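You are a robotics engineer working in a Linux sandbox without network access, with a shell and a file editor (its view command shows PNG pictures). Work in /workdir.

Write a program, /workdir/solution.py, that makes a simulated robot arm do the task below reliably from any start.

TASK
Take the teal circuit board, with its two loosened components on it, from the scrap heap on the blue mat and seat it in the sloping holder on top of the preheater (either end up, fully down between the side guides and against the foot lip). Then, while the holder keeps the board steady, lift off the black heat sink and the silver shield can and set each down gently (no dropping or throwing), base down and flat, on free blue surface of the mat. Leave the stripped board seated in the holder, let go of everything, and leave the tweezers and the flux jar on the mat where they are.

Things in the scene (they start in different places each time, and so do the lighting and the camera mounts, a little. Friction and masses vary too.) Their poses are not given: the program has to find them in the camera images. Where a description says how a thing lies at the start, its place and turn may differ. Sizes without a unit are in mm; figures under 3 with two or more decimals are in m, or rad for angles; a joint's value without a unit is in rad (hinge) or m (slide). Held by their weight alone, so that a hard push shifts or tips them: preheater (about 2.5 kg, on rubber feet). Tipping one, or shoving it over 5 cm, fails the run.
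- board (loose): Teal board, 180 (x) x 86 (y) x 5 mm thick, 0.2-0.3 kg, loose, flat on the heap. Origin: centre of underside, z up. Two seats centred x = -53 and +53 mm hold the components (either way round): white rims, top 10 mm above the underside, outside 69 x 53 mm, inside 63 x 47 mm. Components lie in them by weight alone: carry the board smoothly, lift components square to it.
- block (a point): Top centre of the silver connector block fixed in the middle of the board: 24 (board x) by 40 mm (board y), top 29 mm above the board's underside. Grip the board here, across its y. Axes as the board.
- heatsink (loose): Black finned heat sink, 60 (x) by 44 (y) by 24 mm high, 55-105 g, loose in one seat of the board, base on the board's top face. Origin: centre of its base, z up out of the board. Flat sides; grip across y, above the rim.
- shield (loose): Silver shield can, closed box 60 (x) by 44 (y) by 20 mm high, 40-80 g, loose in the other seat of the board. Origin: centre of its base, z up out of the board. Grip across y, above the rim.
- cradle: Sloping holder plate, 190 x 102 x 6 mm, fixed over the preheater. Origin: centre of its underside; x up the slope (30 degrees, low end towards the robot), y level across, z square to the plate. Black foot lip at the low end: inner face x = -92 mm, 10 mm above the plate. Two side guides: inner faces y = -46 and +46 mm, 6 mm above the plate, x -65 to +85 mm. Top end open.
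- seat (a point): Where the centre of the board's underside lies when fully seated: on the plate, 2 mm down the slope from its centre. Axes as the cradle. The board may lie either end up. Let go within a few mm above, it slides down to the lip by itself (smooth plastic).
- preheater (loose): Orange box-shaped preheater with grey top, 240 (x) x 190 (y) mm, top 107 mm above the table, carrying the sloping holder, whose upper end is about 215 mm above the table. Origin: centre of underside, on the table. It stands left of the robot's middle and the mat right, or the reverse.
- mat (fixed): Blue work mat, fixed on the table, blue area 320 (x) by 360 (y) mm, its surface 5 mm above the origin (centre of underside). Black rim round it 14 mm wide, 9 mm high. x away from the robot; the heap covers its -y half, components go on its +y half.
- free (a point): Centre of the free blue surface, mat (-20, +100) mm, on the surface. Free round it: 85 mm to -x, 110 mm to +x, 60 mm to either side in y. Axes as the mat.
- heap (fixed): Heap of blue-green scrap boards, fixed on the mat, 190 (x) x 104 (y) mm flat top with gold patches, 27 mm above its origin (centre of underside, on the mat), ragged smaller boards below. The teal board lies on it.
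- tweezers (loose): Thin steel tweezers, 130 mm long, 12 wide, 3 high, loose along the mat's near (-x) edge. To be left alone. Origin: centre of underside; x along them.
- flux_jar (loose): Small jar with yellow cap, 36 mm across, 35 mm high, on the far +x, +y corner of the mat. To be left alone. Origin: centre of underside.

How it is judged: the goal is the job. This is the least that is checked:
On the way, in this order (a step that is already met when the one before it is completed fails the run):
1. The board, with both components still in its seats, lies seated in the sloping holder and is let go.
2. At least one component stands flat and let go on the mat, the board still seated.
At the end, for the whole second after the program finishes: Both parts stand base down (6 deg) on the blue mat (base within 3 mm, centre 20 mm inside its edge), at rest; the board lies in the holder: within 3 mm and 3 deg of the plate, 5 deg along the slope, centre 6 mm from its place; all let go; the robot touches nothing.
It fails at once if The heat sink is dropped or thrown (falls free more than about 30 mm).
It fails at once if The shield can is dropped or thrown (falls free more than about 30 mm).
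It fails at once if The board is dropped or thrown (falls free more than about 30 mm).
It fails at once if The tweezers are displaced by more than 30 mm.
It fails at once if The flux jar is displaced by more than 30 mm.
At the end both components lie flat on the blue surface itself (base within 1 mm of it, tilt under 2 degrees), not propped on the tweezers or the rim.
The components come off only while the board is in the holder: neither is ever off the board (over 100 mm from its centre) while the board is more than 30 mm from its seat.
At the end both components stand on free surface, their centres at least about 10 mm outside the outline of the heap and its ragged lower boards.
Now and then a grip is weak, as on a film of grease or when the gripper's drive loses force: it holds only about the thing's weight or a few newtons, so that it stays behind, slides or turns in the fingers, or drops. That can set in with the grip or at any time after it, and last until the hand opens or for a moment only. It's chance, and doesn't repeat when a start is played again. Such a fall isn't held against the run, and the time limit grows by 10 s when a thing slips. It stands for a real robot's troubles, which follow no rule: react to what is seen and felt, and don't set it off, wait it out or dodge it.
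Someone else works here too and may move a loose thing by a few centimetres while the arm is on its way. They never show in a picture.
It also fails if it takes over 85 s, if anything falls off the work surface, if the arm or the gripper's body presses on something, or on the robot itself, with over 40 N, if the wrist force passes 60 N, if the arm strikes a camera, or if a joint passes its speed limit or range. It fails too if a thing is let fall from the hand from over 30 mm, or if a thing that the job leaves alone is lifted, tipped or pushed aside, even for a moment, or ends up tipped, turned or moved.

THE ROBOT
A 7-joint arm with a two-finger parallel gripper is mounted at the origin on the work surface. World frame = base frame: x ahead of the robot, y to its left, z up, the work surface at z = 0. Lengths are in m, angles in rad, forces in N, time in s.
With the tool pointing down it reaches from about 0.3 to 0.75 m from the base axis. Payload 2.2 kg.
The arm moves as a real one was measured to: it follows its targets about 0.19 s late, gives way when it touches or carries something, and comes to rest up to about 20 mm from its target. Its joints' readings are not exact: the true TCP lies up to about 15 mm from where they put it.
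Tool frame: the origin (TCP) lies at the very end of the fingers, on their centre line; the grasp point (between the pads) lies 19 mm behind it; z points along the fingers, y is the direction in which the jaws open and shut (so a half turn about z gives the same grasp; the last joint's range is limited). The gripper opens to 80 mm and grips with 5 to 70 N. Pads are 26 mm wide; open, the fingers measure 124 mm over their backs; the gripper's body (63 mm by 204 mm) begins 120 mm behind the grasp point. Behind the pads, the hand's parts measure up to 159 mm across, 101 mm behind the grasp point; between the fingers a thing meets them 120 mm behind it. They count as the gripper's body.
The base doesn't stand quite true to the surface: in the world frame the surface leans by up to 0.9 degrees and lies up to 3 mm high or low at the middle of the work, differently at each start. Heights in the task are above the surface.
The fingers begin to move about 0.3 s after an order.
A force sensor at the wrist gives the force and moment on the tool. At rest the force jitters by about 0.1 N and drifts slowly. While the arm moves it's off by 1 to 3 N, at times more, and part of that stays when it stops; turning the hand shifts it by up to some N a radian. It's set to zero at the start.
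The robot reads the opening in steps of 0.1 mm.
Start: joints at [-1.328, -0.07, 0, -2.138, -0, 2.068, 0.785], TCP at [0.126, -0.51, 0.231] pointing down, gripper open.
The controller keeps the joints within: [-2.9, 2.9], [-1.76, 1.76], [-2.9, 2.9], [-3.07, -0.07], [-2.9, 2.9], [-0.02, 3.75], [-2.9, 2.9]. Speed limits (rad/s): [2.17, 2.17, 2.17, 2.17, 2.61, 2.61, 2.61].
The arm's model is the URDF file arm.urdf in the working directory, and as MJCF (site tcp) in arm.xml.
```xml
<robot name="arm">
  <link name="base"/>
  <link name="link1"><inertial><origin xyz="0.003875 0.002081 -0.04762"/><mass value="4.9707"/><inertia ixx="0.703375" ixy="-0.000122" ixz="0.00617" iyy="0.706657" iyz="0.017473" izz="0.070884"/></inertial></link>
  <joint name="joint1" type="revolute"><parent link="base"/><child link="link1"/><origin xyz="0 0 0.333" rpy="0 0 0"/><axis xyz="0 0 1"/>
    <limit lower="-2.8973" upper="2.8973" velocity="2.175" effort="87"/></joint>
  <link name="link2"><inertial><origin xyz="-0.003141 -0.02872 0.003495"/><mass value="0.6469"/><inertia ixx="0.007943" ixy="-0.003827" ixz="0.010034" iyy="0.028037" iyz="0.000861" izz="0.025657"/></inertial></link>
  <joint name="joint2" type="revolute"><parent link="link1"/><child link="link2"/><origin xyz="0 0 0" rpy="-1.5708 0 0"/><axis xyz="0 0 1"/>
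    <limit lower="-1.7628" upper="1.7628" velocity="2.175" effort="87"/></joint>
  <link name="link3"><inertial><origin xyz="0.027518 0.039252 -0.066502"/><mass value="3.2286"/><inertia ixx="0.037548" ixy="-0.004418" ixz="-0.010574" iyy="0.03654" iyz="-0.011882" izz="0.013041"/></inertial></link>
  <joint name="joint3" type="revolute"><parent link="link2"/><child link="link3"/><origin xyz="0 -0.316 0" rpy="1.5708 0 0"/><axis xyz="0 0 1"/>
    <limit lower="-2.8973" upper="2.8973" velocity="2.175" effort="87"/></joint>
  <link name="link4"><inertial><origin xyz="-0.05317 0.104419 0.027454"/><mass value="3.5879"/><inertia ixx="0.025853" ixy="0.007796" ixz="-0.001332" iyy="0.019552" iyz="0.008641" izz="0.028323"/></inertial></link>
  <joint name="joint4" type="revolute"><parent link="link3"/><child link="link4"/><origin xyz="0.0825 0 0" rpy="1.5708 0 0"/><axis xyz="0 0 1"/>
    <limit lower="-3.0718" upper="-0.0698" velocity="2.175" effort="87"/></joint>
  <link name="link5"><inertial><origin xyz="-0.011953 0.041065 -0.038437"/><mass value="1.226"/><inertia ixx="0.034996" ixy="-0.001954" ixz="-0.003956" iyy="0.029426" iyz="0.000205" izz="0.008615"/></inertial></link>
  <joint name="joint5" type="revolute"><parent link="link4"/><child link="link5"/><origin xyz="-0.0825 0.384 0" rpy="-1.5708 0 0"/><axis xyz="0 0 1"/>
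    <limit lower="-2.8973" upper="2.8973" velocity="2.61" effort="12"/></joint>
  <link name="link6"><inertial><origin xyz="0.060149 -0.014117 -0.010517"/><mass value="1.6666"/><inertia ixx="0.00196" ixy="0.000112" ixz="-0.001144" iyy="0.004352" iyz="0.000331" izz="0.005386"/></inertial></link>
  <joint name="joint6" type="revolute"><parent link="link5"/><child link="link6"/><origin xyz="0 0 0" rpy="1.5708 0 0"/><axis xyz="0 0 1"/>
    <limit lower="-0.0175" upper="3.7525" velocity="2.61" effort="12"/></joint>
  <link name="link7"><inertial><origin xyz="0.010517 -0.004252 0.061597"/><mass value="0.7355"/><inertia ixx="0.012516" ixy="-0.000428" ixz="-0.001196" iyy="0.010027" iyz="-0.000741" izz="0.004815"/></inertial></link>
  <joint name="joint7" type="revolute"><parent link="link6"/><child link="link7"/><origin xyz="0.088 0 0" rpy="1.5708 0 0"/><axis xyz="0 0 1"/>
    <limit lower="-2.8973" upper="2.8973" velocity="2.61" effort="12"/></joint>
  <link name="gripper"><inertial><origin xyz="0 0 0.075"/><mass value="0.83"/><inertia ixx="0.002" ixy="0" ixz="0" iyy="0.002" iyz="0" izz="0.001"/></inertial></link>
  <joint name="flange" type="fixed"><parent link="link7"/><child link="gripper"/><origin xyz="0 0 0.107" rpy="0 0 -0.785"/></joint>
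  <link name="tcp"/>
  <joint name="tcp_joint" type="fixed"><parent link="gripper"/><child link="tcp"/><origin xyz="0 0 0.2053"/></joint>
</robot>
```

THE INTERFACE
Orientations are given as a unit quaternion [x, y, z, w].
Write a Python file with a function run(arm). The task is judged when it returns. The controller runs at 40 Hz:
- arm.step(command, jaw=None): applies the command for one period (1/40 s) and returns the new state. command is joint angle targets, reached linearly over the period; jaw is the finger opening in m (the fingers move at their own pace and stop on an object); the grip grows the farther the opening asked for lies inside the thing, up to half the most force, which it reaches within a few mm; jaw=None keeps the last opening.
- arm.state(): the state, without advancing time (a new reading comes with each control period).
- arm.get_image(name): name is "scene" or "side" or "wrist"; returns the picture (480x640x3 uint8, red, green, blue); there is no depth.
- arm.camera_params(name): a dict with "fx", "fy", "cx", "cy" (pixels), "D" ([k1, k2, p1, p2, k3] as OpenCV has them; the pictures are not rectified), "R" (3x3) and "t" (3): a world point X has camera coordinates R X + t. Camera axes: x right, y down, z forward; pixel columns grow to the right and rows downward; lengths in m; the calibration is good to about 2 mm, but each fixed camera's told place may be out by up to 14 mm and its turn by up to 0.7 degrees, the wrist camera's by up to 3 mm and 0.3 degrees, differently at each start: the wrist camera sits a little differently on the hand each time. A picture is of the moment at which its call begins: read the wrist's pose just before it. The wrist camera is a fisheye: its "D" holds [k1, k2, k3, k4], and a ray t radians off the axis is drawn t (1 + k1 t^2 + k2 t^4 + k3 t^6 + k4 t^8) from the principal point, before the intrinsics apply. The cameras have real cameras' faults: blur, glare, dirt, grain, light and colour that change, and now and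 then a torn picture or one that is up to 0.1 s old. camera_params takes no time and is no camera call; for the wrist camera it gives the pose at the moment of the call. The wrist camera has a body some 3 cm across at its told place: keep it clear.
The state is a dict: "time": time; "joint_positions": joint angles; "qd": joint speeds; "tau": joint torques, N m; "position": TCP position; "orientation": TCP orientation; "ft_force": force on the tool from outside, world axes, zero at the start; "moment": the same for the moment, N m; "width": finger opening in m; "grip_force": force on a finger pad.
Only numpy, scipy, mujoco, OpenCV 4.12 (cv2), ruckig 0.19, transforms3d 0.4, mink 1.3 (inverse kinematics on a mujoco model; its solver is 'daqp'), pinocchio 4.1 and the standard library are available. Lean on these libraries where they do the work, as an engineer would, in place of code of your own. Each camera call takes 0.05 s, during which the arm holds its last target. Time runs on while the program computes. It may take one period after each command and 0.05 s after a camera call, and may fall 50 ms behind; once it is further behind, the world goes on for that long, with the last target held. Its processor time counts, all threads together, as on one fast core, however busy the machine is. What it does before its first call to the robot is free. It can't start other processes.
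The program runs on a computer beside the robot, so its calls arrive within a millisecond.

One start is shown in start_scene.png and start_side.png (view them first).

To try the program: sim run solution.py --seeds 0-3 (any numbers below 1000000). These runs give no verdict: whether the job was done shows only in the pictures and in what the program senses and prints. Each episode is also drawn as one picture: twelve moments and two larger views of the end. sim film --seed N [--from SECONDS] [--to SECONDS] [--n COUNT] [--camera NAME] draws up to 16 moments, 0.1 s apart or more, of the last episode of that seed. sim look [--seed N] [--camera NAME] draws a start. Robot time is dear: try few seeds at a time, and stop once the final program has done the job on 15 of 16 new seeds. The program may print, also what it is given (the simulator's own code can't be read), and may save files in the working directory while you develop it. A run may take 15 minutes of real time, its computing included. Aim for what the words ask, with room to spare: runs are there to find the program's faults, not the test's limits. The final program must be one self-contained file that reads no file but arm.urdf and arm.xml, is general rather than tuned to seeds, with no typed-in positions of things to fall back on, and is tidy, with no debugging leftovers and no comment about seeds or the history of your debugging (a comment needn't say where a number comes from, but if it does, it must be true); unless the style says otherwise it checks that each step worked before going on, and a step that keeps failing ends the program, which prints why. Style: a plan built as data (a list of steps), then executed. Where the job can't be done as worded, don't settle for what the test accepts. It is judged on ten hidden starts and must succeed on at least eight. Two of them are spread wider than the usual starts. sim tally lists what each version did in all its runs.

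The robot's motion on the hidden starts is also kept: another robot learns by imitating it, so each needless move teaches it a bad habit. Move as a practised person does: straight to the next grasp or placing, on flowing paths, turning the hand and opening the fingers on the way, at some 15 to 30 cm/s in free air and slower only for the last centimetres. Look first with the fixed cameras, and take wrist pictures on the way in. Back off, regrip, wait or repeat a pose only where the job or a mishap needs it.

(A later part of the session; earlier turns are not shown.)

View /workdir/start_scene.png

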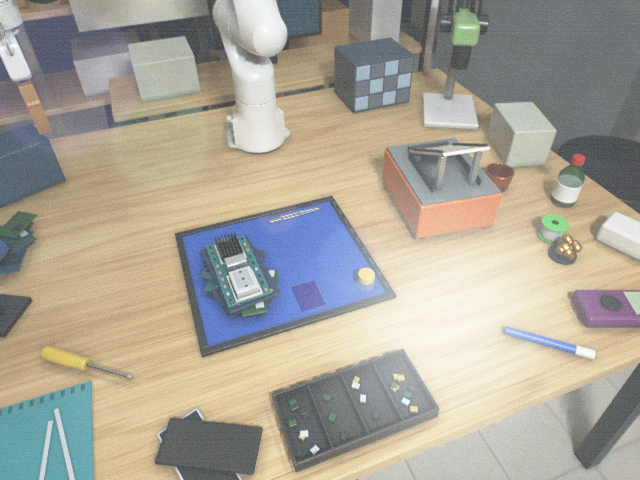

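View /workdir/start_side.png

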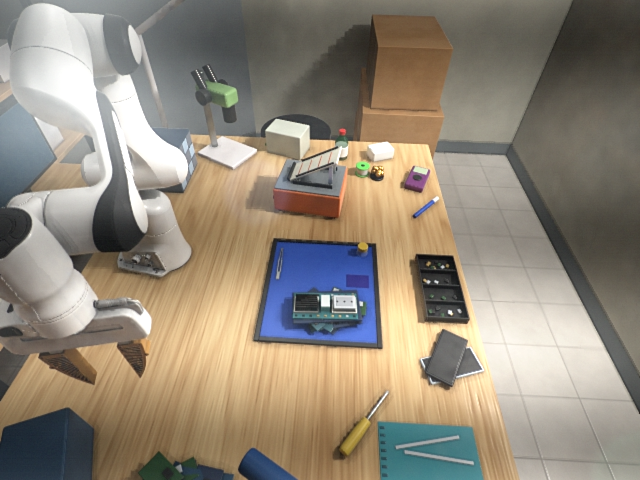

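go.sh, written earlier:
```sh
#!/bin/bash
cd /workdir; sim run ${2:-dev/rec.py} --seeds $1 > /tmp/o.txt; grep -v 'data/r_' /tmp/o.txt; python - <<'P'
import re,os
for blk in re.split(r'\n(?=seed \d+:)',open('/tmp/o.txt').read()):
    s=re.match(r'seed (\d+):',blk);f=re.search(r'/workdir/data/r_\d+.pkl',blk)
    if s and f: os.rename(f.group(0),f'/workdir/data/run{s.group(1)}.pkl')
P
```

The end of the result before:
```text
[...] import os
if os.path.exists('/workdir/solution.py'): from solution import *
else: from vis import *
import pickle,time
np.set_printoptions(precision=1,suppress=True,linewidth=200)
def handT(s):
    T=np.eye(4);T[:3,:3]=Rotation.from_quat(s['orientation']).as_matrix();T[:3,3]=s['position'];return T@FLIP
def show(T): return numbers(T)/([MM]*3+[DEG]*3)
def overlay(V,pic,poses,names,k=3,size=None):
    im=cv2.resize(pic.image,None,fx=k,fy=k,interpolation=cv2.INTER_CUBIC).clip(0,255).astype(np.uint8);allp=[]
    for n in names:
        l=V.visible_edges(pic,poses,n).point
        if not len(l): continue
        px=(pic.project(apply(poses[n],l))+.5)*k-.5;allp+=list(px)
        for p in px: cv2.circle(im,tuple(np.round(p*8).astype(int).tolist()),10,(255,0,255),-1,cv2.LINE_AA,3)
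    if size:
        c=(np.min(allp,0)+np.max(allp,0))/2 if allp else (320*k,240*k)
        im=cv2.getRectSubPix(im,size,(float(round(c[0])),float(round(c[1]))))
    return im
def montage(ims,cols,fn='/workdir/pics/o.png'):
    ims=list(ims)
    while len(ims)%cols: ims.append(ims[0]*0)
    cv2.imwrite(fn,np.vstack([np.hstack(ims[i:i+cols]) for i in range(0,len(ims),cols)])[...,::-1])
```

```bash
cd /workdir && export OMP_NUM_THREADS=1; cp solution.py dev/v7.py; cat > /tmp/e.py <<'P'
import sys;sys.path.insert(0,'/workdir/dev')
from ed import edit
edit(
("""        self.travelled = self.speed = 0.
        self.forces""","""        self.probe = np.zeros(3)    # direction in which it feels for a surface, and must give way
        self.travelled = self.speed = 0.
        self.forces"""),
("""        if self.free:
            self.trim""","""        if self.free:
            error -= np.linalg.pinv(J)[:, :3] @ self.probe * (self.probe @ self.lag)
            self.trim"""),
("""            self.free = self.free and self.speed > 1.5 * CREEP
""","""            if self.speed < 1.5 * CREEP:
                self.probe = back
"""),
("""        met = self.follow([numbers(goal)], CREEP, each=resisted)
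        self.stop()
""","""        try:
            met = self.follow([numbers(goal)], CREEP, each=resisted)
        finally:
            self.free, self.probe = False, np.zeros(3)
        self.stop()
"""),
("""        if share < MATCH + moved * (0.14 if track.sightings else 0.06):
""","""        # The mat is fixed, so a sighting that jumps is a false one.
        jumped = name == 'mat' and track.recent(self.hand) and np.linalg.norm((pose - track.pose)[:3, 3]) > 7 * MM
        if jumped or share < MATCH + moved * (0.14 if track.sightings else 0.06):
"""),
("hand.line(at(8), NEAR, each)","hand.line(at(10), NEAR, each)"),
("return -75 < x < 60 and","return -82 < x < 67 and"),
("""        others = [(inv(self.where('mat')) @ self.where(other))[0, 3] / MM for other in self.done - {'board'}]
        x = 35 if not others else others[0] - 80 if others[0] > -5 else others[0] + 80
        self.lower(lambda: self.where('mat') @ shift(np.clip(x, -80, 65), 100, 5), FAST, self.watch('mat'))
""","""        standing = self.done - {'board'}

        def place():
            x = 35
            for other in standing:
                taken = (inv(self.where('mat')) @ self.where(other))[0, 3] / MM
                x = np.clip(taken - 80 if taken > -7 else taken + 80, -75, 60)
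            return self.where('mat') @ shift(x, 100, 5)

        self.lower(place, FAST, self.watch('mat', *standing))
"""),
("""    def finish(self):
        self.hand.withdraw(25, 2 * NEAR)
        self.hand.settle()
""","""    def finish(self):
        \"\"\"Gets clear, and checks with the fixed cameras that the board has stayed in its seat.\"\"\"
        self.hand.withdraw(25, 2 * NEAR)
        self.hand.settle()
        for camera in ('scene', 'side'):
            picture, view = self.hand.picture(camera), self.scene()
            for steps in (MEDIUM_STEPS, FINE_STEPS):
                view['holder'], _ = self.vision.scan([picture], view, 'holder', steps, 3)
                view['board'] = view['holder'] @ inv(self.where('holder')) @ self.where('board')
            view['holder'], s1 = self.vision.fit(picture, view, 'holder', view['holder'], LEVEL)
            seat = view['board'] = view['holder'] @ SLOPE
            view['board'], score = self.vision.scan([picture], view, 'board', MEDIUM_STEPS, 3)
            view['board'], score = self.vision.scan([picture], view, 'board', FINE_STEPS, 1)
            print('final', camera, s1, score, numbers(inv(seat) @ view['board']) / UNITS)
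"""),
)
P
python /tmp/e.py; dev/go.sh 10-11
```

```text
seed 10: ran (24.83 s, 0.88 s of it while the program computed)
  peaks (forces smoothed over 0.04 s; joint_speed as a share of its limit): {'wrist_N': 8.96, 'joint_speed': 0.38}
  printed:
    contact [ 3.7  0.2  0.4 -0.  -0.2  0. ]
    seated [-0.8  0.2  0.3  0.2 -0.2  0.1]
    contact [36.3 99.4  5.3 -0.  -0.1 -0.1]
    likeness 0.6344715
    18.2 s: the grip gave way
    contact [-40.8  99.4   6.   -0.1  -0.1  -0.1]
    likeness 0.622192
    final scene 0.8841051314142678 0.6310964 [ 3.   0.1  0.  -7.   0.   0. ]
    final side 0.28714285714285714 0.26445812 [ -9.4   1.   -0.  -10.    0.    0. ]
    Done: the board is seated and both components stand on the mat.
seed 11: ran (26.52 s, 0.97 s of it while the program computed)
  peaks (forces smoothed over 0.04 s; joint_speed as a share of its limit): {'wrist_N': 9.44, 'joint_speed': 0.53}
  printed:
    4.4 s: the grip gave way
    contact [ 5.   2.5  0.1 -0.  -0.3  0.2]
    seated [ 0.6  2.7  0.1  0.2 -0.4  0.3]
    contact [36.6 99.7  0.3 -0.  -0.3  0. ]
    likeness 0.6822792
    contact [-38.  100.2   4.4   0.   -0.3   0. ]
    likeness 0.6814322
    final scene 0.8183584264205925 0.60057706 [ 2.  0. -0. -2.  0. -0.]
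    final side 0.8610346266166041 0.6254162 [ 2.   4.9 -0.  -5.   0.   0. ]
    Done: the board is seated and both components stand on the mat.
seed 10 drawn, picture: /workdir/pics/film_38_10.png
seed 11 drawn, picture: /workdir/pics/film_38_11.png
2 run
```

```bash
cd /workdir && export OMP_NUM_THREADS=1; python dev/log.py 11 3 8.5 12; python dev/log.py 11 0 12 30
```

View /workdir/pics/film_38_10.png

```text
8.56 [449.9 148.4 229.9  -5.9 -26.3  -0.2] v23 lag[ 0.6  1.5 -1. ] e6 F[ 0.4 -1.4 -3. ] w36.7 g35 
8.66    #24 holder [512.1 305.2 165.6  -7.3  -1.2  -0.7] sh 0.79 v 0.23
8.66    #24 board* [  0.3  -2.5 -12.5   0.3   0.   -0.1] sh 0.74 v 0.23
8.68 [453.  177.8 230.7  -6.  -27.9  -0.4] v24 lag[-0.   0.4 -0.6] e3 F[ 0.4  0.6 -3.1] w36.7 g35 
8.76 [454.3 194.3 230.9  -6.1 -28.5  -0.3] v21 lag[ 0.4 -0.4  0. ] e3 F[-1.1 -0.2 -3.3] w36.7 g35 
8.83 [456.3 209.9 231.3  -6.4 -29.2  -0.4] v21 lag[0.7 0.5 0.4] e3 F[-0.8 -1.9 -2.3] w36.7 g35 
8.93    #25 holder [512.4 305.2 167.2  -7.3  -1.3  -0.6] sh 0.92 v 0.22
8.93    #25 board* [  0.1  -2.6 -12.5   0.3   0.   -0.1] sh 0.79 v 0.22
8.96 [460.3 237.9 231.8  -6.8 -30.4  -0.5] v23 lag[0.2 0.2 0.1] e4 F[-1.6 -0.7 -3.3] w36.7 g35 
9.01 == until
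9.01 == line
9.03 [462.2 254.5 231.3  -7.  -30.9  -0.3] v21 lag[ 0.1 -0.5 -0.2] e4 F[-1.7 -2.6 -2.4] w36.7 g35 
9.11 [464.5 270.1 229.5  -7.1 -31.2  -0.4] v22 lag[ 0.2  0.4 -0.4] e4 F[-1.  -1.2 -2.6] w36.7 g35 
9.21    #26 holder [513.2 306.1 167.1  -7.2  -1.2  -0.6] sh 0.82 v 0.22
9.21    #26 board* [  0.   -2.6 -12.5   0.3   0.   -0.1] sh 0.86 v 0.19
9.23 [467.8 295.  221.4  -7.2 -31.4  -0.5] v21 lag[ 0.2 -0.1  0. ] e5 F[ 0.3  0.7 -2.5] w36.7 g35 
9.31 [469.4 305.4 214.9  -7.3 -31.2  -0.3] v14 lag[ 0.9 -0.9  0.2] e4 F[-1.8  2.4 -2.9] w36.7 g35 
9.38 [473.1 310.5 209.1  -7.3 -31.2  -0.5] v11 lag[ 1.4 -0.7 -0.1] e4 F[-0.6  2.2 -4.4] w36.7 g35 
9.48 == until
9.48 == line
9.48    #27 holder [514.7 306.4 166.4  -7.5  -1.2  -0.6] sh 0.95 v 0.10
9.48    #27 board* [ -0.1  -2.5 -12.5   0.3   0.   -0.1] sh 0.86 v 0.10
9.51 [483.1 311.5 202.2  -7.2 -31.4  -0.6] v10 lag[ 0.6 -0.2 -0.3] e3 F[ 0.3  0.8 -4.6] w36.7 g35 
9.58 [489.3 310.3 199.5  -7.3 -31.3  -0.5] v9 lag[ 0.3  0.4 -0.2] e4 F[-0.8 -0.5 -3.3] w36.7 g35 
9.66 [495.9 309.2 197.4  -7.2 -31.4  -0.6] v9 lag[ 0.2  1.3 -0.3] e6 F[ 1.1 -0.3 -3.8] w36.7 g35 
9.76 == touch
9.76    #28 holder [513.8 305.8 165.4  -7.3  -1.2  -0.6] sh 1.00 v 0.08
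9.76    #28 board* [  0.2  -2.4 -12.5   0.3   0.   -0.1] sh 0.87 v 0.08
9.78 [504.1 309.2 194.7  -7.2 -31.5  -0.5] v6 lag[-0.5  1.  -0.6] e5 F[ 0.   0.1 -3.6] w36.7 g35 
9.86 [506.4 309.9 193.7  -7.4 -31.4  -0.3] v3 lag[-0.5  0.3 -0.6] e4 F[-0.2  0.8 -3.1] w36.7 g35 
9.93 [507.5 310.  193.5  -7.4 -31.4  -0.3] v1 lag[-0.6 -0.1 -0.7] e3 F[-0.7  0.4 -2.8] w36.7 g35 
10.03    #29 holder [513.9 305.5 165.2  -7.4  -1.2  -0.7] sh 0.80 v 0.01
10.06 [508.2 309.6 192.4  -7.4 -31.3  -0.4] v1 lag[-0.8  0.2 -0.9] e6 F[-0.2  0.3 -2.3] w36.7 g35 
10.13 [508.3 309.5 190.7  -7.4 -31.2  -0.3] v2 lag[-0.6  0.4 -0.7] e8 F[ 0.2  0.9 -2.8] w36.7 g35 
10.21 [508.8 309.3 188.8  -7.4 -31.2  -0.4] v3 lag[-0.5  0.4 -0.7] e7 F[ 0.3 -0.1 -3.4] w36.7 g35 
10.31    #30 holder [514.  305.5 165.   -7.3  -1.2  -0.7] sh 0.77 v 0.03
10.33 [509.5 309.4 185.2  -7.4 -31.3  -0.4] v3 lag[-0.3  0.2 -0.7] e4 F[-0.1  0.6 -3.7] w36.7 g35 
10.41 [509.6 309.7 182.8  -7.4 -31.2  -0.4] v3 lag[ 0.1 -0.2 -0.5] e5 F[-0.5  0.7 -3.4] w36.7 g35 
10.48 [510.2 309.6 180.8  -7.4 -31.2  -0.4] v3 lag[ 0.3 -0.4 -0.6] e4 F[ 0.1  0.7 -3.4] w36.7 g35 
10.58    #31 holder [514.9 305.4 165.2  -7.4  -1.2  -0.7] sh 0.54 v 0.03
10.61 [511.9 309.5 177.7  -7.4 -31.3  -0.3] v3 lag[-0.2 -0.2 -0.7] e4 F[-10.7  -2.4   8.9] w36.9 g35 
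10.68 == hold
10.68 == release
10.68 == until
10.68 [512.6 310.8 178.5  -7.4 -31.6  -0.3] v0 lag[-0.8 -1.9 -3.4] e8 F[-4.8 -1.3  2.2] w36.9 g35 
10.76 [512.8 310.9 178.4  -7.3 -31.8  -0.4] v0 lag[-0.6 -2.  -4.7] e22 F[-8.6 -3.   5.4] w36.9 g35 X
10.83 [512.7 310.9 178.6  -7.3 -31.8  -0.4] v0 lag[-0.6 -2.1 -4.9] e24 F[-6.3 -2.5  2.4] w36.9 g35 X
10.91 [512.8 310.9 178.6  -7.3 -31.8  -0.4] v0 lag[-0.6 -2.1 -5. ] e15 F[-5.8 -2.2  1.8] w36.9 g35 X
10.98 [512.8 310.9 178.7  -7.3 -31.8  -0.4] v0 lag[-0.6 -2.1 -5.1] e10 F[-5.7 -2.   1.6] w36.9 g35 X
11.06 == hold
11.06 == until
11.06 [512.9 310.7 178.8  -7.4 -31.8  -0.4] v1 lag[-0.7 -2.  -5.2] e10 F[-0.4  0.5  0.3] w41.0 g0 X
11.13 [513.7 310.  179.1  -7.5 -31.9  -0.3] v2 lag[-0.5  0.4 -0.3] e24 F[-0.2  0.6 -0. ] w47.6 g0 
11.16 == until
11.23 == line
11.23    #32 board [515.2 308.1 165.5  -6.8 -31.7  -0.6] sh 0.78 v 0.00
11.23    #32 holder [515.3 305.3 166.   -7.4  -1.2  -0.7] sh 0.78 v 0.00
11.26 [513.6 310.2 179.2  -7.5 -31.9  -0.3] v1 lag[-0.8  0.8 -0.4] e11 F[ 0.  -0.1  0.1] w60.0 g0 
11.33 [513.2 310.8 179.2  -7.4 -31.9  -0.3] v1 lag[-0.4  0.1 -0.4] e5 F[-0.2  0.8  0.3] w67.0 g0 
11.41 [513.4 310.8 179.2  -7.4 -31.9  -0.3] v1 lag[-0.1 -0.2 -0.3] e8 F[-0.7  0.5  0.1] w69.4 g0 
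11.51    #33 board [515.7 308.2 165.3  -6.9 -31.4  -0.5] sh 0.85 v 0.02
11.53 [517.  310.1 180.8  -7.3 -31.7  -0.4] v4 lag[0.3 0.  0.6] e1 F[-1.1  0.5 -0.7] w70.0 g0 
11.61 == until
11.61 == line
11.61 [521.5 309.6 183.2  -7.3 -31.6  -0.4] v7 lag[0.5 0.1 1.4] e2 F[-1.   0.5 -0.9] w70.0 g0 
11.68 [527.8 309.1 187.   -7.1 -31.5  -0.4] v11 lag[ 1.  -0.1  2.3] e3 F[ 0.1  0.2 -0.9] w70.0 g0 
11.78    #34 board [515.7 307.5 165.8  -7.  -31.4  -0.5] sh 0.70 v 0.13
11.81 [540.6 308.  195.7  -6.9 -31.5  -0.5] v13 lag[ 0.2 -0.3  1.5] e4 F[ 1.3 -0.1  1. ] w70.0 g0 
11.88 == until
11.88 == line
11.88 [546.9 307.5 200.1  -6.9 -31.5  -0.5] v9 lag[-0.6 -0.4  0.6] e4 F[0.2 0.3 0.7] w70.0 g0 
11.96 [550.8 307.  202.7  -6.8 -31.5  -0.5] v5 lag[-0.8 -0.5  0.2] e4 F[0.1 0.3 1. ] w70.0 g0 
12.41 == until
12.51 == hold
12.58    #35 board [515.8 307.1 165.4  -7.  -31.6  -0.5] sh 0.85 v 0.00
12.86 == travel
12.86    #36 board [515.8 307.2 165.6  -6.9 -31.6  -0.5] sh 0.87 v 0.02
14.23    #37 mat [ 408.9 -275.7   10.    -4.7   -0.5   -0.1] sh 0.93 v 0.28
14.51    #38 mat [ 407.2 -277.5    8.9   -4.7   -0.8   -0. ] sh 0.91 v 0.27
14.78    #39 mat [ 405.8 -279.8    7.5   -4.6   -0.9    0.2] sh 0.87 v 0.27
14.98 == line
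15.06    #40 mat [ 404.6 -281.4    5.3   -4.5   -0.8    0.2] sh 0.67 v 0.28
15.38 == touch
16.26 == hold
16.26 == release
16.26 == until
16.63 == hold
16.63 == until
16.93 == travel
18.46    #42 board [510.5 307.  165.   -7.  -31.6  -0.3] sh 0.55 v 0.27
18.72    #43 board [511.8 309.5 165.2  -6.7 -31.7  -0.6] sh 0.65 v 0.23
18.99 == until
18.99 == line
18.99    #44 board [513.3 309.  165.3  -6.8 -31.6  -0.5] sh 0.25 v 0.33
19.27    #45 board [514.4 310.8 165.5  -6.6 -31.4  -0.6] sh 0.92 v 0.19
19.37 == until
19.37 == line
19.54    #46 board [515.  310.7 164.9  -6.7 -31.2  -0.5] sh 0.93 v 0.11
19.57 == until
19.57 == line
20.09 == until
20.22 == hold
20.29    #47 board [514.8 310.5 164.5  -6.9 -31.1  -0.4] sh 0.92 v 0.00
20.57 == travel
20.57    #48 board [514.9 310.6 164.4  -6.9 -31.   -0.4] sh 0.91 v 0.03
21.57    #49 heatsink [ 458.7 -180.6    8.1   -4.8   -1.1    0.2] sh 0.71 v 0.27
21.84    #50 heatsink [ 457.4 -180.7    8.1   -5.2   -1.1    0.2] sh 0.65 v 0.28
22.12    #51 mat [ 407.8 -275.6    5.3   -4.3   -1.1   -0.8] sh 0.96 v 0.28
22.12    #51 heatsink [ 456.2 -181.4    8.1   -5.2   -1.1    0.2] sh 0.64 v 0.28
22.39    #52 mat [ 405.9 -277.6    4.2   -4.3   -1.3   -0.8] sh 0.89 v 0.27
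22.39    #52 heatsink [ 454.4 -181.7    8.    -5.    -1.1    0.2] sh 0.62 v 0.27
22.49 == line
22.67    #53 heatsink [ 452.7 -182.     8.    -5.1   -1.1    0.2] sh 0.62 v 0.28
22.94 == touch
22.94    #54 heatsink [ 451.1 -181.9    7.9   -4.7   -1.1    0.2] sh 0.89 v 0.13
23.62 == hold
23.62 == release
23.62 == until
24.02 == hold
24.02 == until
24.44 == until
25.09    #56 holder [511.3 288.2 166.1  -8.9  -1.2  -0.6] sh 0.82 v 0.00
25.14    #57 holder [509.8 308.8 165.8  -7.8  -1.2  -0.7] sh 0.86 v 0.00
```

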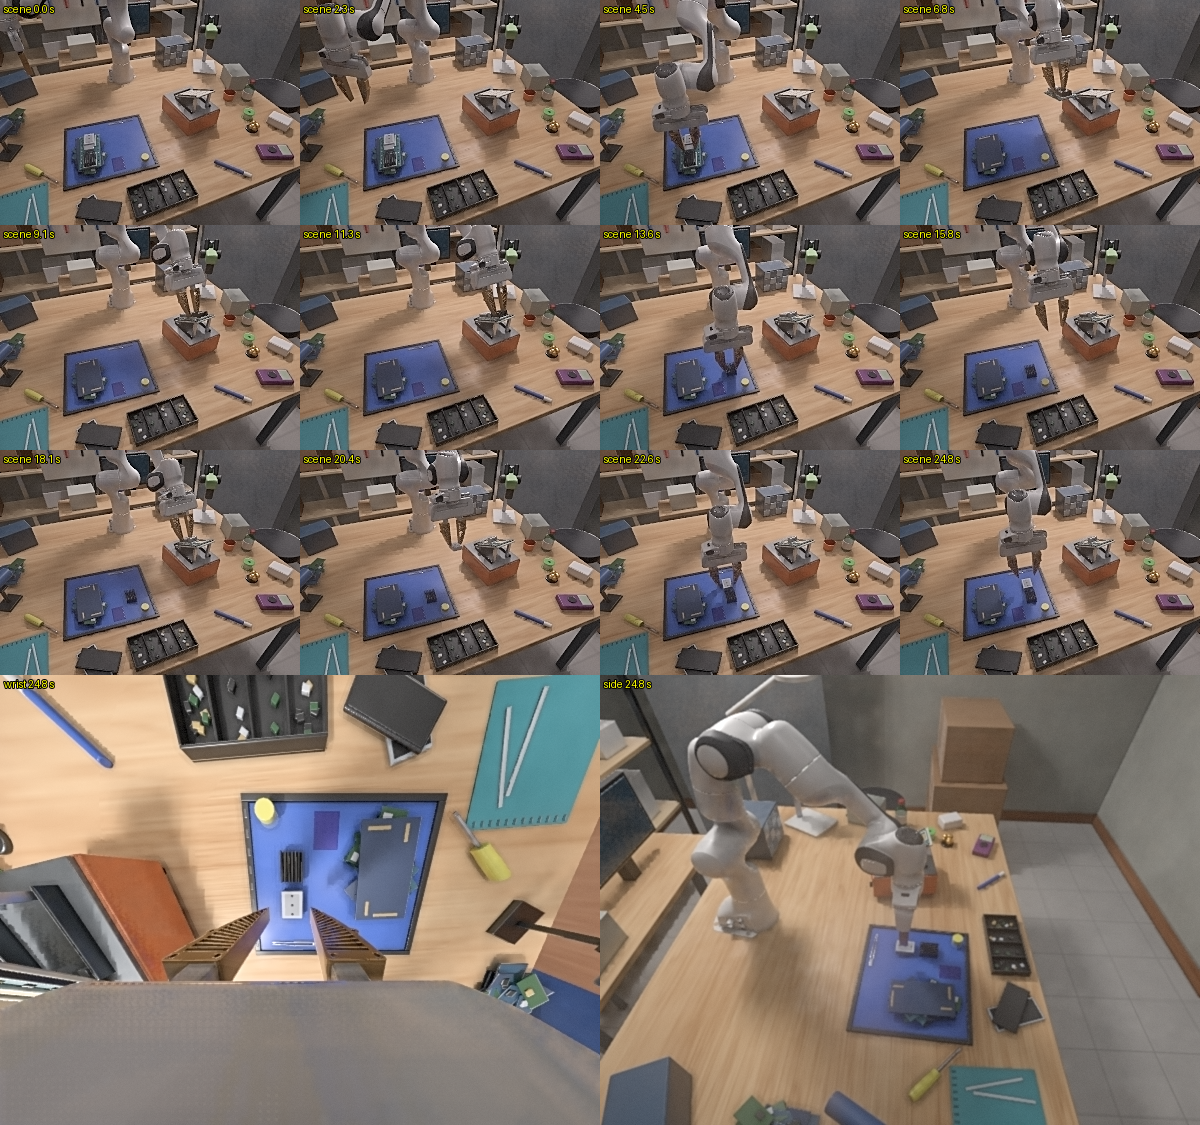

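```bash
cd /workdir && export OMP_NUM_THREADS=1; python - <<'P'
import sys,re;sys.path.insert(0,'/workdir/dev')
from ed import edit
s=open('solution.py').read()
a=s.index("    def finish(self):");b=s.index("\n\n# ---------------------------------------------------------------- the plan")
edit((s[a:b],'''    def finish(self):
        """Gets clear of the mat, and checks that the board was still seated when last seen."""
        self.hand.withdraw(25, 2 * NEAR)
        self.hand.settle()
        print('final', self.misfit())
        if not self.belongs('board'):
            raise DeadEnd('the board no longer seems to lie in its seat')
'''),
("""        self.lower(place, FAST, self.watch('mat', *standing))
""","""        left_behind = () if self.riding else ('board', 'holder')
        self.lower(place, FAST, self.watch(*left_behind, 'mat', *standing))
"""))
P
echo "GRIP,AFTER=2,0.3" > dev/cases.py; dev/go.sh 12 dev/inj.py; echo "GRIP,AFTER=3,2.7" > dev/cases.py; dev/go.sh 13 dev/inj.py
```

```text
seed 12: ran (17.89 s, 2.84 s of it while the program computed)
  peaks (forces smoothed over 0.04 s; joint_speed as a share of its limit): {'wrist_N': 8.84, 'joint_speed': 0.47}
  printed:
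    contact [ 3.   0.1 -0.6 -0.1 -0.1  0. ]
    seated [-1.5  0.4 -0.9  0.5 -0.3  0. ]
    11.4 s: the heatsink slipped out of the fingers
    Stopped: the heatsink was dropped and is not to be found lying flat
seed 12 drawn, picture: /workdir/pics/film_39_12.png
1 run
seed 13: ran (26.92 s, 1.27 s of it while the program computed)
  peaks (forces smoothed over 0.04 s; joint_speed as a share of its limit): {'wrist_N': 18.04, 'joint_speed': 0.4}; upsets: ['preheater was moved 32 mm at 6.8 s']
  printed:
    contact [ 3.1  0.2 -0.7 -0.2 -0.2 -0.1]
    seated [-2.4  0.2 -0.2  1.4 -0.6  0. ]
    contact [ 36.2 100.8  10.6  -0.   -0.1   0. ]
    likeness 0.7376618
    23.1 s: the shield slipped out of the fingers
    final [-5.9  3.5  2.9  1.5 -2.3  0.6]
    Stopped: the board no longer seems to lie in its seat
seed 13 drawn, picture: /workdir/pics/film_40_13.png
1 run
```

View /workdir/pics/film_39_12.png

View /workdir/pics/film_40_13.png

```bash
cd /workdir && export OMP_NUM_THREADS=1; python dev/log.py 12 4 10.4 13 | cut -c1-150; python dev/log.py 13 0 8 30;python dev/log.py 13 3 22 24
```

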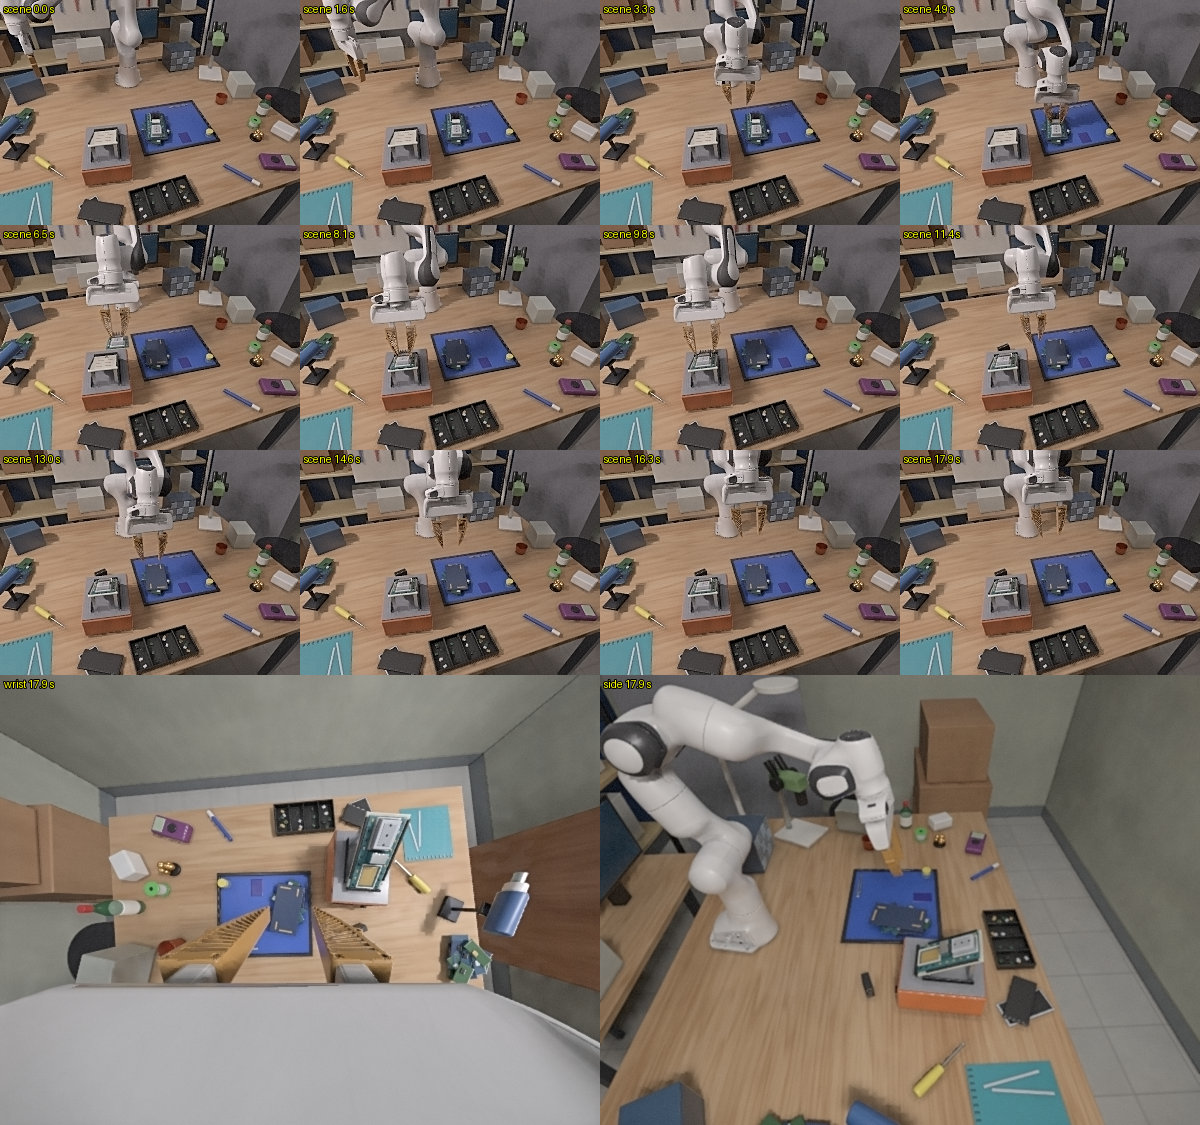

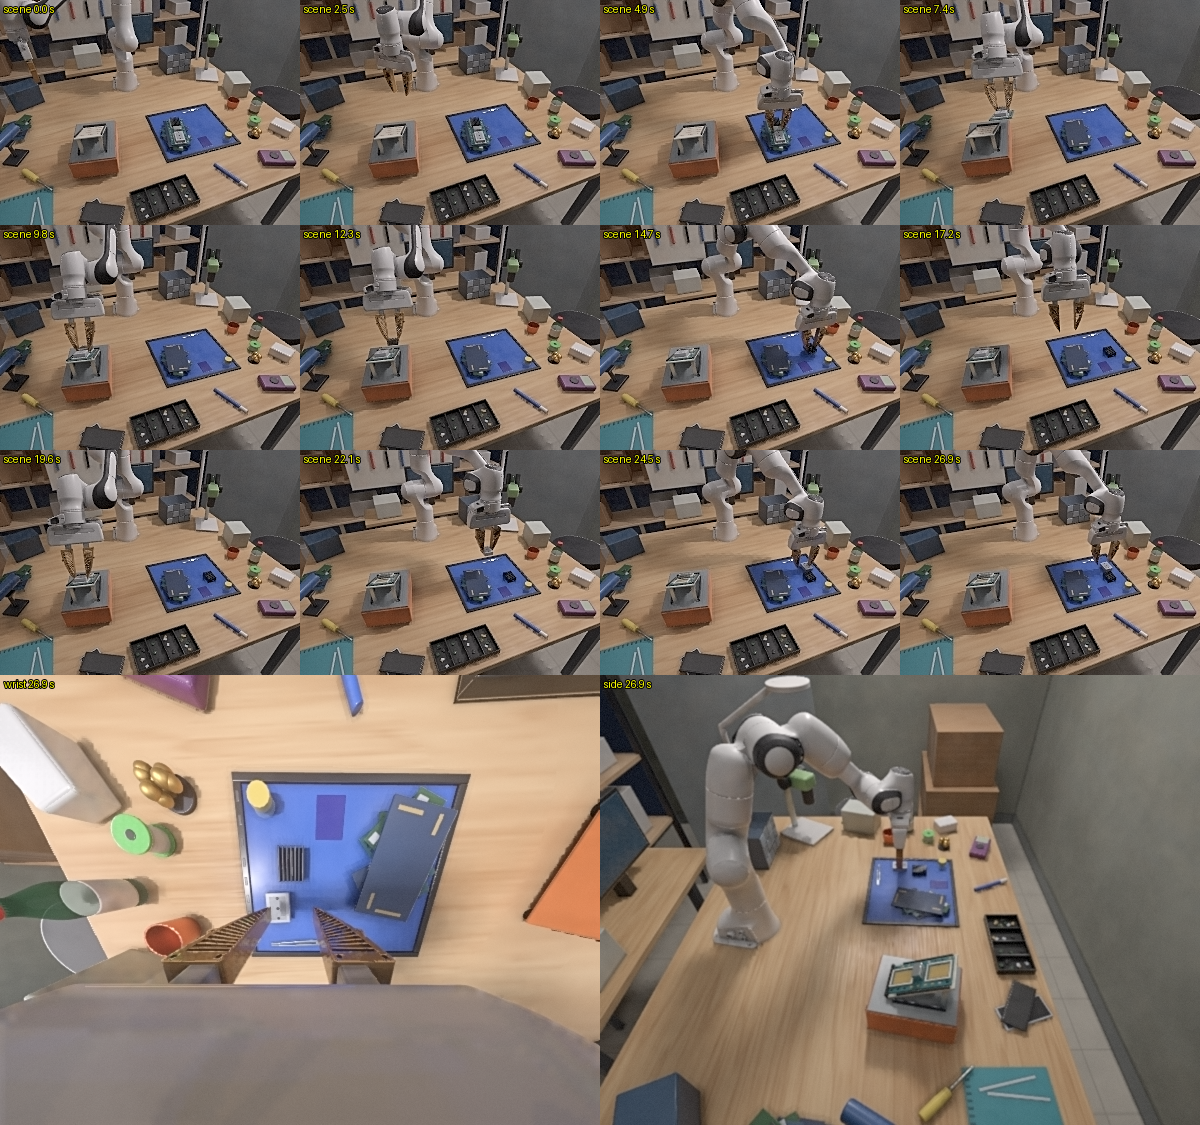

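```text
10.41 [ 573.2 -237.8  163.7   -6.8  -31.2   -1. ] v0 lag[-0.1  0.   0. ] e1 F[ 0.2 -0.1 -0.8] w41.6 g35 
10.51 [ 573.1 -237.8  165.4   -6.9  -31.2   -1.1] v3 lag[-0.7  0.1 -0. ] e3 F[ 0.3 -0.4 -1. ] w41.6 g35 
10.56 == travel
10.56    #26 board [ 627.1 -245.   180.1   -7.1  -31.2   -1.3] sh 0.65 v 0.03
10.66 [ 569.5 -237.7  172.6   -6.9  -31.4   -1.2] v7 lag[-1.6  0.7 -0.2] e7 F[ 0.3 -0.3 -0.6] w41.6 g35 
10.76 [ 565.  -236.2  178.8   -6.8  -31.2   -1.2] v8 lag[-1.7  0.7  0.5] e6 F[ 0.5 -2.5 -0.2] w41.6 g35 
10.86 [ 560.4 -229.8  184.1   -6.8  -30.7   -1.1] v11 lag[-1.1  0.1  0.6] e3 F[ 0.8 -0.3  0.2] w41.6 g35 
10.96 [ 556.3 -216.1  186.1   -6.8  -29.7   -1. ] v18 lag[0.2 1.  0. ] e5 F[-0.5 -1.3  0.9] w47.9 g0 
11.08    #27 mat [484.1 110.4  -2.4  -2.1  -0.1   0. ] sh 0.96 v 0.25
11.11 [ 553.8 -178.4  184.5   -6.5  -27.2   -0.9] v28 lag[-0.2  0.3 -2.2] e5 F[ 1.1 -1.7 -0.2] w51.8 g0 
11.21 [ 552.5 -152.1  181.3   -6.2  -25.6   -0.8] v26 lag[-1.5 -0.4 -3.1] e7 F[ 0.9 -2.2 -0.1] w49.8 g0 
11.31 [ 549.4 -125.8  175.5   -5.8  -23.3   -0.8] v27 lag[-0.6 -0.2 -1.8] e3 F[-0.3  0.9 -1.2] w41.1 g0 
11.36    #28 mat [485.2 108.5   1.5  -2.1  -0.2   0. ] sh 0.84 v 0.27
11.38 == recover
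11.38 == until
11.46 [545.3 -87.9 167.1  -5.  -20.4  -0.7] v23 lag[ 0.7 -0.8  0.1] e5 F[-1.3 -2.   0.2] w30.8 g0 
11.56 [541.8 -64.6 162.5  -4.5 -18.4  -0.7] v24 lag[ 1.9  1.2 -0.1] e7 F[-0.5 -0.4  1.1] w30.1 g0 
11.66 [539.9 -42.6 159.1  -4.2 -16.6  -0.7] v20 lag[ 2.6  1.4 -0.1] e6 F[1.4 0.  1.4] w30.0 g0 
11.76 [539.9 -27.8 157.5  -4.  -15.7  -0.5] v11 lag[ 1.9  0.4 -0.3] e5 F[-0.5  1.9 -0.8] w34.1 g0 
11.86 [540.5 -22.  156.8  -3.9 -15.4  -0.5] v3 lag[ 1.  -0.6 -0.4] e3 F[ 0.3  0.3 -0.6] w43.2 g0 
11.96 [540.5 -21.8 156.6  -3.8 -15.3  -0.5] v1 lag[ 0.7 -0.5 -0.2] e2 F[-0.1 -0.1 -0.1] w53.1 g0 
12.06 [540.5 -22.7 156.8  -3.8 -15.3  -0.5] v1 lag[ 0.6  0.4 -0.3] e3 F[ 0.5 -0.7  0.4] w63.1 g0 
12.13 == until
12.16 [540.6 -23.1 156.9  -3.8 -15.4  -0.5] v0 lag[ 0.6  1.  -0.5] e4 F[ 0.4 -0.6 -0. ] w69.1 g0 
12.26 [540.4 -22.6 157.4  -3.8 -15.3  -0.4] v2 lag[0.4 0.7 0.1] e5 F[ 0.2 -0.7 -0.2] w69.9 g0 
12.36 [539.  -21.9 160.6  -3.7 -15.3  -0.4] v5 lag[0.3 0.1 1.9] e5 F[ 0.9 -0.6 -0.9] w70.0 g0 
12.46 [537.3 -21.6 166.5  -3.7 -15.2  -0.5] v6 lag[ 0.2 -0.1  3.3] e7 F[ 0.1  0.  -0.3] w70.0 g0 
12.56 [536.6 -21.7 171.8  -3.7 -15.2  -0.5] v4 lag[-0.2  0.1  3. ] e7 F[0.2 0.3 0.3] w70.0 g0 
12.66 [536.6 -21.8 174.6  -3.9 -15.3  -0.4] v2 lag[-0.5  0.2  1.5] e4 F[-0.3 -0.2  0.5] w70.0 g0 
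12.73 == find
12.78    #29 mat [487.8 110.3   5.6  -2.4  -0.4  -0.2] sh 0.91 v 0.01
12.78    #29 board [ 633.4 -242.5  182.9   -7.3  -31.3   -1.2] sh 0.73 v 0.01
12.78    #29 holder [ 633.5 -243.5  182.8   -7.7   -1.    -0.7] sh 0.78 v 0.01
12.78    #29 heatsink [ 582.8 -227.   157.3   -6.5  -31.5   -1.4] sh 0.37 v 0.01
8.07    #19 holder [ 552.3 -318.6  175.5  -11.2    2.2   -0.8] sh 0.82 v 0.11
8.07    #19 board* [ -0.4  -2.5 -12.    0.2  -0.1   0.1] sh 0.73 v 0.07
8.35    #20 holder [ 552.5 -318.7  175.1  -11.3    2.2   -0.8] sh 0.59 v 0.05
8.35    #20 board* [ -0.2  -2.4 -12.    0.2  -0.1   0.1] sh 0.74 v 0.04
8.53 == touch
8.62    #21 holder [ 552.6 -318.8  175.1  -11.     2.2   -0.8] sh 0.69 v 0.02
8.90    #22 holder [ 552.8 -318.9  175.   -11.     2.2   -0.8] sh 0.68 v 0.01
9.18    #23 holder [ 552.4 -318.8  175.1  -11.     2.2   -0.8] sh 0.60 v 0.03
9.45    #24 holder [ 552.6 -318.7  174.7  -11.1    2.2   -0.8] sh 0.70 v 0.02
9.47 == hold
9.47 == release
9.47 == until
9.85 == hold
9.85 == until
9.93 == until
10.00 == line
10.00    #25 board [ 550.7 -318.2  173.6   -9.1  -28.4   -1.6] sh 0.65 v 0.01
10.00    #25 holder [ 551.6 -319.4  174.3  -10.1    2.2   -0.8] sh 0.73 v 0.01
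10.28    #26 board [ 551.8 -317.6  171.6   -9.7  -28.9   -1.2] sh 0.76 v 0.04
10.55 == until
10.55 == line
10.55    #27 board [ 552.  -317.   171.6   -9.5  -29.2   -1.2] sh 0.70 v 0.12
10.82    #28 board [ 551.  -316.2  173.2   -9.8  -29.3   -1.1] sh 0.61 v 0.08
10.85 == until
10.85 == line
11.38 == until
11.50 == hold
11.57    #29 board [ 551.1 -316.1  173.6   -9.7  -29.4   -1.2] sh 0.71 v 0.00
11.85 == travel
11.85    #30 board [ 551.1 -316.2  173.7   -9.7  -29.5   -1.2] sh 0.72 v 0.03
12.95    #31 mat [545.2 190.7  -0.1  -1.   -0.1   0. ] sh 0.95 v 0.26
13.22    #32 mat [546.9 200.6   2.2  -1.1   0.    0. ] sh 0.68 v 0.27
13.50    #33 mat [548.2 192.7   4.   -1.2  -0.3   0. ] sh 0.85 v 0.27
13.78    #34 mat [549.5 192.2   6.5  -1.2  -0.4   0.1] sh 0.95 v 0.28
14.05    #35 mat [554.7 188.4  -2.2  -1.3  -0.3   0.2] sh 0.71 v 0.28
14.18 == line
14.57 == touch
15.10 == hold
15.10 == release
15.10 == until
15.47 == hold
15.47 == until
15.75 == travel
17.50    #37 board [ 560.  -318.   176.   -10.5  -29.9   -0.7] sh 0.68 v 0.27
17.77    #38 board [ 558.  -317.3  177.3  -10.5  -30.2   -0.5] sh 0.69 v 0.29
18.05    #39 board [ 556.1 -320.   173.5   -9.7  -30.1   -0.9] sh 0.54 v 0.29
18.25 == until
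18.25 == line
18.32    #40 board [ 553.3 -316.9  175.2  -10.2  -30.2   -0.7] sh 0.29 v 0.28
18.60    #41 board [ 552.  -319.   171.3  -10.   -30.1   -0.8] sh 0.74 v 0.20
18.65 == until
18.65 == line
18.88    #42 board [ 551.3 -319.1  171.4   -9.9  -30.1   -0.9] sh 0.71 v 0.12
18.90 == until
18.90 == line
19.43 == until
19.55 == hold
19.62    #43 board [ 551.6 -318.7  171.    -9.8  -30.2   -1. ] sh 0.76 v 0.00
19.90 == travel
19.90    #44 board [ 551.6 -318.7  171.1   -9.7  -30.2   -1.1] sh 0.74 v 0.02
20.18    #45 board [ 551.9 -319.   170.4   -9.8  -30.2   -1.1] sh 0.69 v 0.09
20.18    #45 holder [ 551.  -320.8  174.   -10.2    2.2   -0.8] sh 0.78 v 0.09
20.45    #46 board [ 552.5 -318.4  173.    -9.6  -30.2   -1.2] sh 0.53 v 0.27
20.45    #46 holder [ 552.3 -321.6  174.2   -9.8    2.2   -0.8] sh 0.62 v 0.30
20.73    #47 board [ 554.9 -317.7  173.7   -9.4  -30.    -1.3] sh 0.38 v 0.29
20.73    #47 holder [ 555.  -319.7  174.5  -10.8    2.2   -0.8] sh 0.38 v 0.27
21.00    #48 board [ 556.7 -317.2  176.2   -9.8  -30.2   -1. ] sh 0.78 v 0.27
21.00    #48 holder [ 560.  -322.8  173.7  -11.7    2.1   -0.8] sh 0.57 v 0.28
21.27    #49 board [ 558.9 -317.   176.5   -9.7  -30.3   -1. ] sh 0.72 v 0.29
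21.27    #49 holder [ 560.9 -322.6  174.3  -12.3    2.1   -0.8] sh 0.58 v 0.29
21.27    #49 mat [546.  188.9   2.9  -1.3  -0.3  -0.1] sh 0.95 v 0.27
21.55    #50 mat [547.7 191.6   5.2  -1.3  -0.4  -0.2] sh 0.88 v 0.27
21.55    #50 heatsink [580.9 285.5  15.6  -1.1  -0.4   0.1] sh 0.86 v 0.27
21.82    #51 mat [549.4 192.4   6.4  -1.3  -0.4   0.1] sh 0.94 v 0.28
21.82    #51 heatsink [582.3 288.3  15.6  -1.7  -0.4   0.1] sh 0.59 v 0.28
22.10    #52 mat [551.5 194.4   6.9  -1.3  -0.5   0.2] sh 0.82 v 0.28
22.10    #52 heatsink [583.7 290.5  15.6  -1.1  -0.4   0.1] sh 0.49 v 0.28
22.38 == line
22.38    #53 mat [553.2 196.3   7.4  -1.4  -0.2  -0.1] sh 0.85 v 0.28
22.38    #53 heatsink [586.8 292.3  15.7  -0.5  -0.4   0.1] sh 0.53 v 0.28
22.65    #54 heatsink [588.1 292.5  15.7  -0.5  -0.4   0.1] sh 0.45 v 0.25
22.77 == touch
23.07 == recover
23.07 == until
23.82 == until
24.43 == find
24.48    #55 shield [507.2 325.   12.6   0.    0.1   0.7] sh 0.63 v 0.00
25.02 == until
22.05 [514.6 167.5 170.3  -2.9  -5.6  -0.3] v28 lag[-0.2  0.8  0.2] e1 F[ 1.9 -0.7 -1.2] w41.7 g35 
22.10    #52 mat [551.5 194.4   6.9  -1.3  -0.5   0.2] sh 0.82 v 0.28
22.10    #52 heatsink [583.7 290.5  15.6  -1.1  -0.4   0.1] sh 0.49 v 0.28
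22.18 [511.1 200.4 159.   -2.3  -3.9  -0.1] v27 lag[-0.  -0.3 -0. ] e1 F[ 1.7  0.2 -2.6] w41.7 g35 
22.25 [509.5 218.  151.2  -2.1  -3.   -0.1] v26 lag[-0.3  0.6 -0.7] e3 F[ 1.9 -0.9 -0.3] w41.7 g35 
22.32 [507.8 236.  141.6  -1.8  -2.1  -0. ] v28 lag[-0.4  1.  -1.2] e3 F[ 1.8 -1.5  0.3] w41.7 g35 
22.38 == line
22.38    #53 mat [553.2 196.3   7.4  -1.4  -0.2  -0.1] sh 0.85 v 0.28
22.38    #53 heatsink [586.8 292.3  15.7  -0.5  -0.4   0.1] sh 0.53 v 0.28
22.45 [504.7 263.8 121.   -1.4  -0.7   0. ] v27 lag[-0.   0.2 -0.9] e6 F[ 0.1  1.1 -0.7] w41.7 g35 
22.52 [503.9 276.5 106.7  -1.3  -0.2   0. ] v26 lag[ 0.2  0.6 -1.5] e8 F[0.7 0.3 0.6] w41.7 g35 
22.60 [504.  286.5  90.5  -1.3  -0.2   0. ] v25 lag[-0.6  0.8 -1.6] e6 F[ 1.3 -0.2  0.6] w42.5 g9 
22.65    #54 heatsink [588.1 292.5  15.7  -0.5  -0.4   0.1] sh 0.45 v 0.25
22.73 [503.8 296.1  66.   -1.3  -0.1   0. ] v17 lag[-0.9  0.1 -0.1] e3 F[ 1.6  0.5 -1.7] w50.6 g0 
22.77 == touch
22.80 [503.8 298.1  55.8  -1.3  -0.1   0.1] v12 lag[-0.2 -0.3  0.3] e2 F[ 0.6  0.3 -0.9] w51.7 g0 
22.88 [504.3 298.7  48.   -1.2  -0.1   0.1] v10 lag[ 0.1 -0.4  0.5] e3 F[ 1.6 -1.6  0.2] w51.9 g0 
22.95 [504.8 298.7  41.3  -1.2  -0.    0.1] v9 lag[ 0.4 -0.4  0.6] e3 F[ 1.  -1.1 -0.7] w48.0 g0 
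23.02 [505.4 298.5  35.4  -1.2  -0.    0.1] v7 lag[ 0.5 -0.3  0.4] e3 F[ 0.7 -0.5 -0.5] w41.1 g0 
23.07 == recover
23.07 == until
23.10 [506.2 298.6  31.   -1.3  -0.1   0.1] v5 lag[ 0.5 -0.1  0.1] e2 F[-0.4  0.4  9.4] w33.9 g6 
23.18 [508.1 300.3  31.7  -1.2  -0.4   0.2] v3 lag[-1.1 -1.7 -3.3] e7 F[ 1.4 -0.8  4.4] w30.8 g3 
23.25 [508.4 300.1  31.4  -1.2  -0.5   0.2] v1 lag[-1.8 -1.9 -6.6] e12 F[-0.8 -1.   7.7] w30.3 g5 
23.32 [508.4 300.1  31.1  -1.3  -0.5   0.1] v0 lag[-1.8 -1.9 -8.6] e16 F[-1.2 -1.6 11.2] w30.1 g7 
23.40 [508.4 300.1  30.9  -1.3  -0.5   0.1] v0 lag[ -1.8  -1.8 -10. ] e19 F[-1.6 -1.6 12.2] w30.8 g6 
23.48 [509.2 298.9  30.6  -1.3  -0.5   0.1] v3 lag[ -2.2  -1.2 -10.9] e20 F[-0.9 -3.4 13.6] w36.3 g7 
23.55 [510.4 297.   30.4  -1.3  -0.6   0. ] v3 lag[ -3.4   0.6 -11.2] e20 F[-1.3 -3.9 17. ] w43.3 g8 
23.62 [511.4 295.3  30.4  -1.3  -0.6  -0. ] v2 lag[ -4.5   2.4 -11.3] e21 F[-0.7 -4.6 16.5] w50.7 g8 
23.70 [512.1 294.   30.4  -1.3  -0.6  -0.1] v2 lag[ -5.2   3.8 -11.3] e21 F[ 0.1 -5.2 17.2] w58.2 g9 
23.77 [512.6 293.8  30.4  -1.4  -0.7  -0. ] v1 lag[ -5.8   4.4 -11.2] e20 F[ 0.4 -5.3 17.4] w65.7 g9 
23.82 == until
23.85 [512.6 294.4  30.3  -1.4  -0.7   0. ] v1 lag[ -6.1   4.  -11.2] e20 F[ 1.1 -5.2 16.8] w69.1 g9 
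23.93 [512.2 295.4  30.7  -1.4  -0.7   0.1] v2 lag[ -5.7   3.2 -11. ] e19 F[ 1.3 -4.6 13.1] w69.7 g7 
24.00 [511.3 297.2  30.9  -1.4  -0.7   0.1] v3 lag[-4.9  1.7 -9.2] e13 F[ 2.7 -3.6 10.7] w70.0 g5
```

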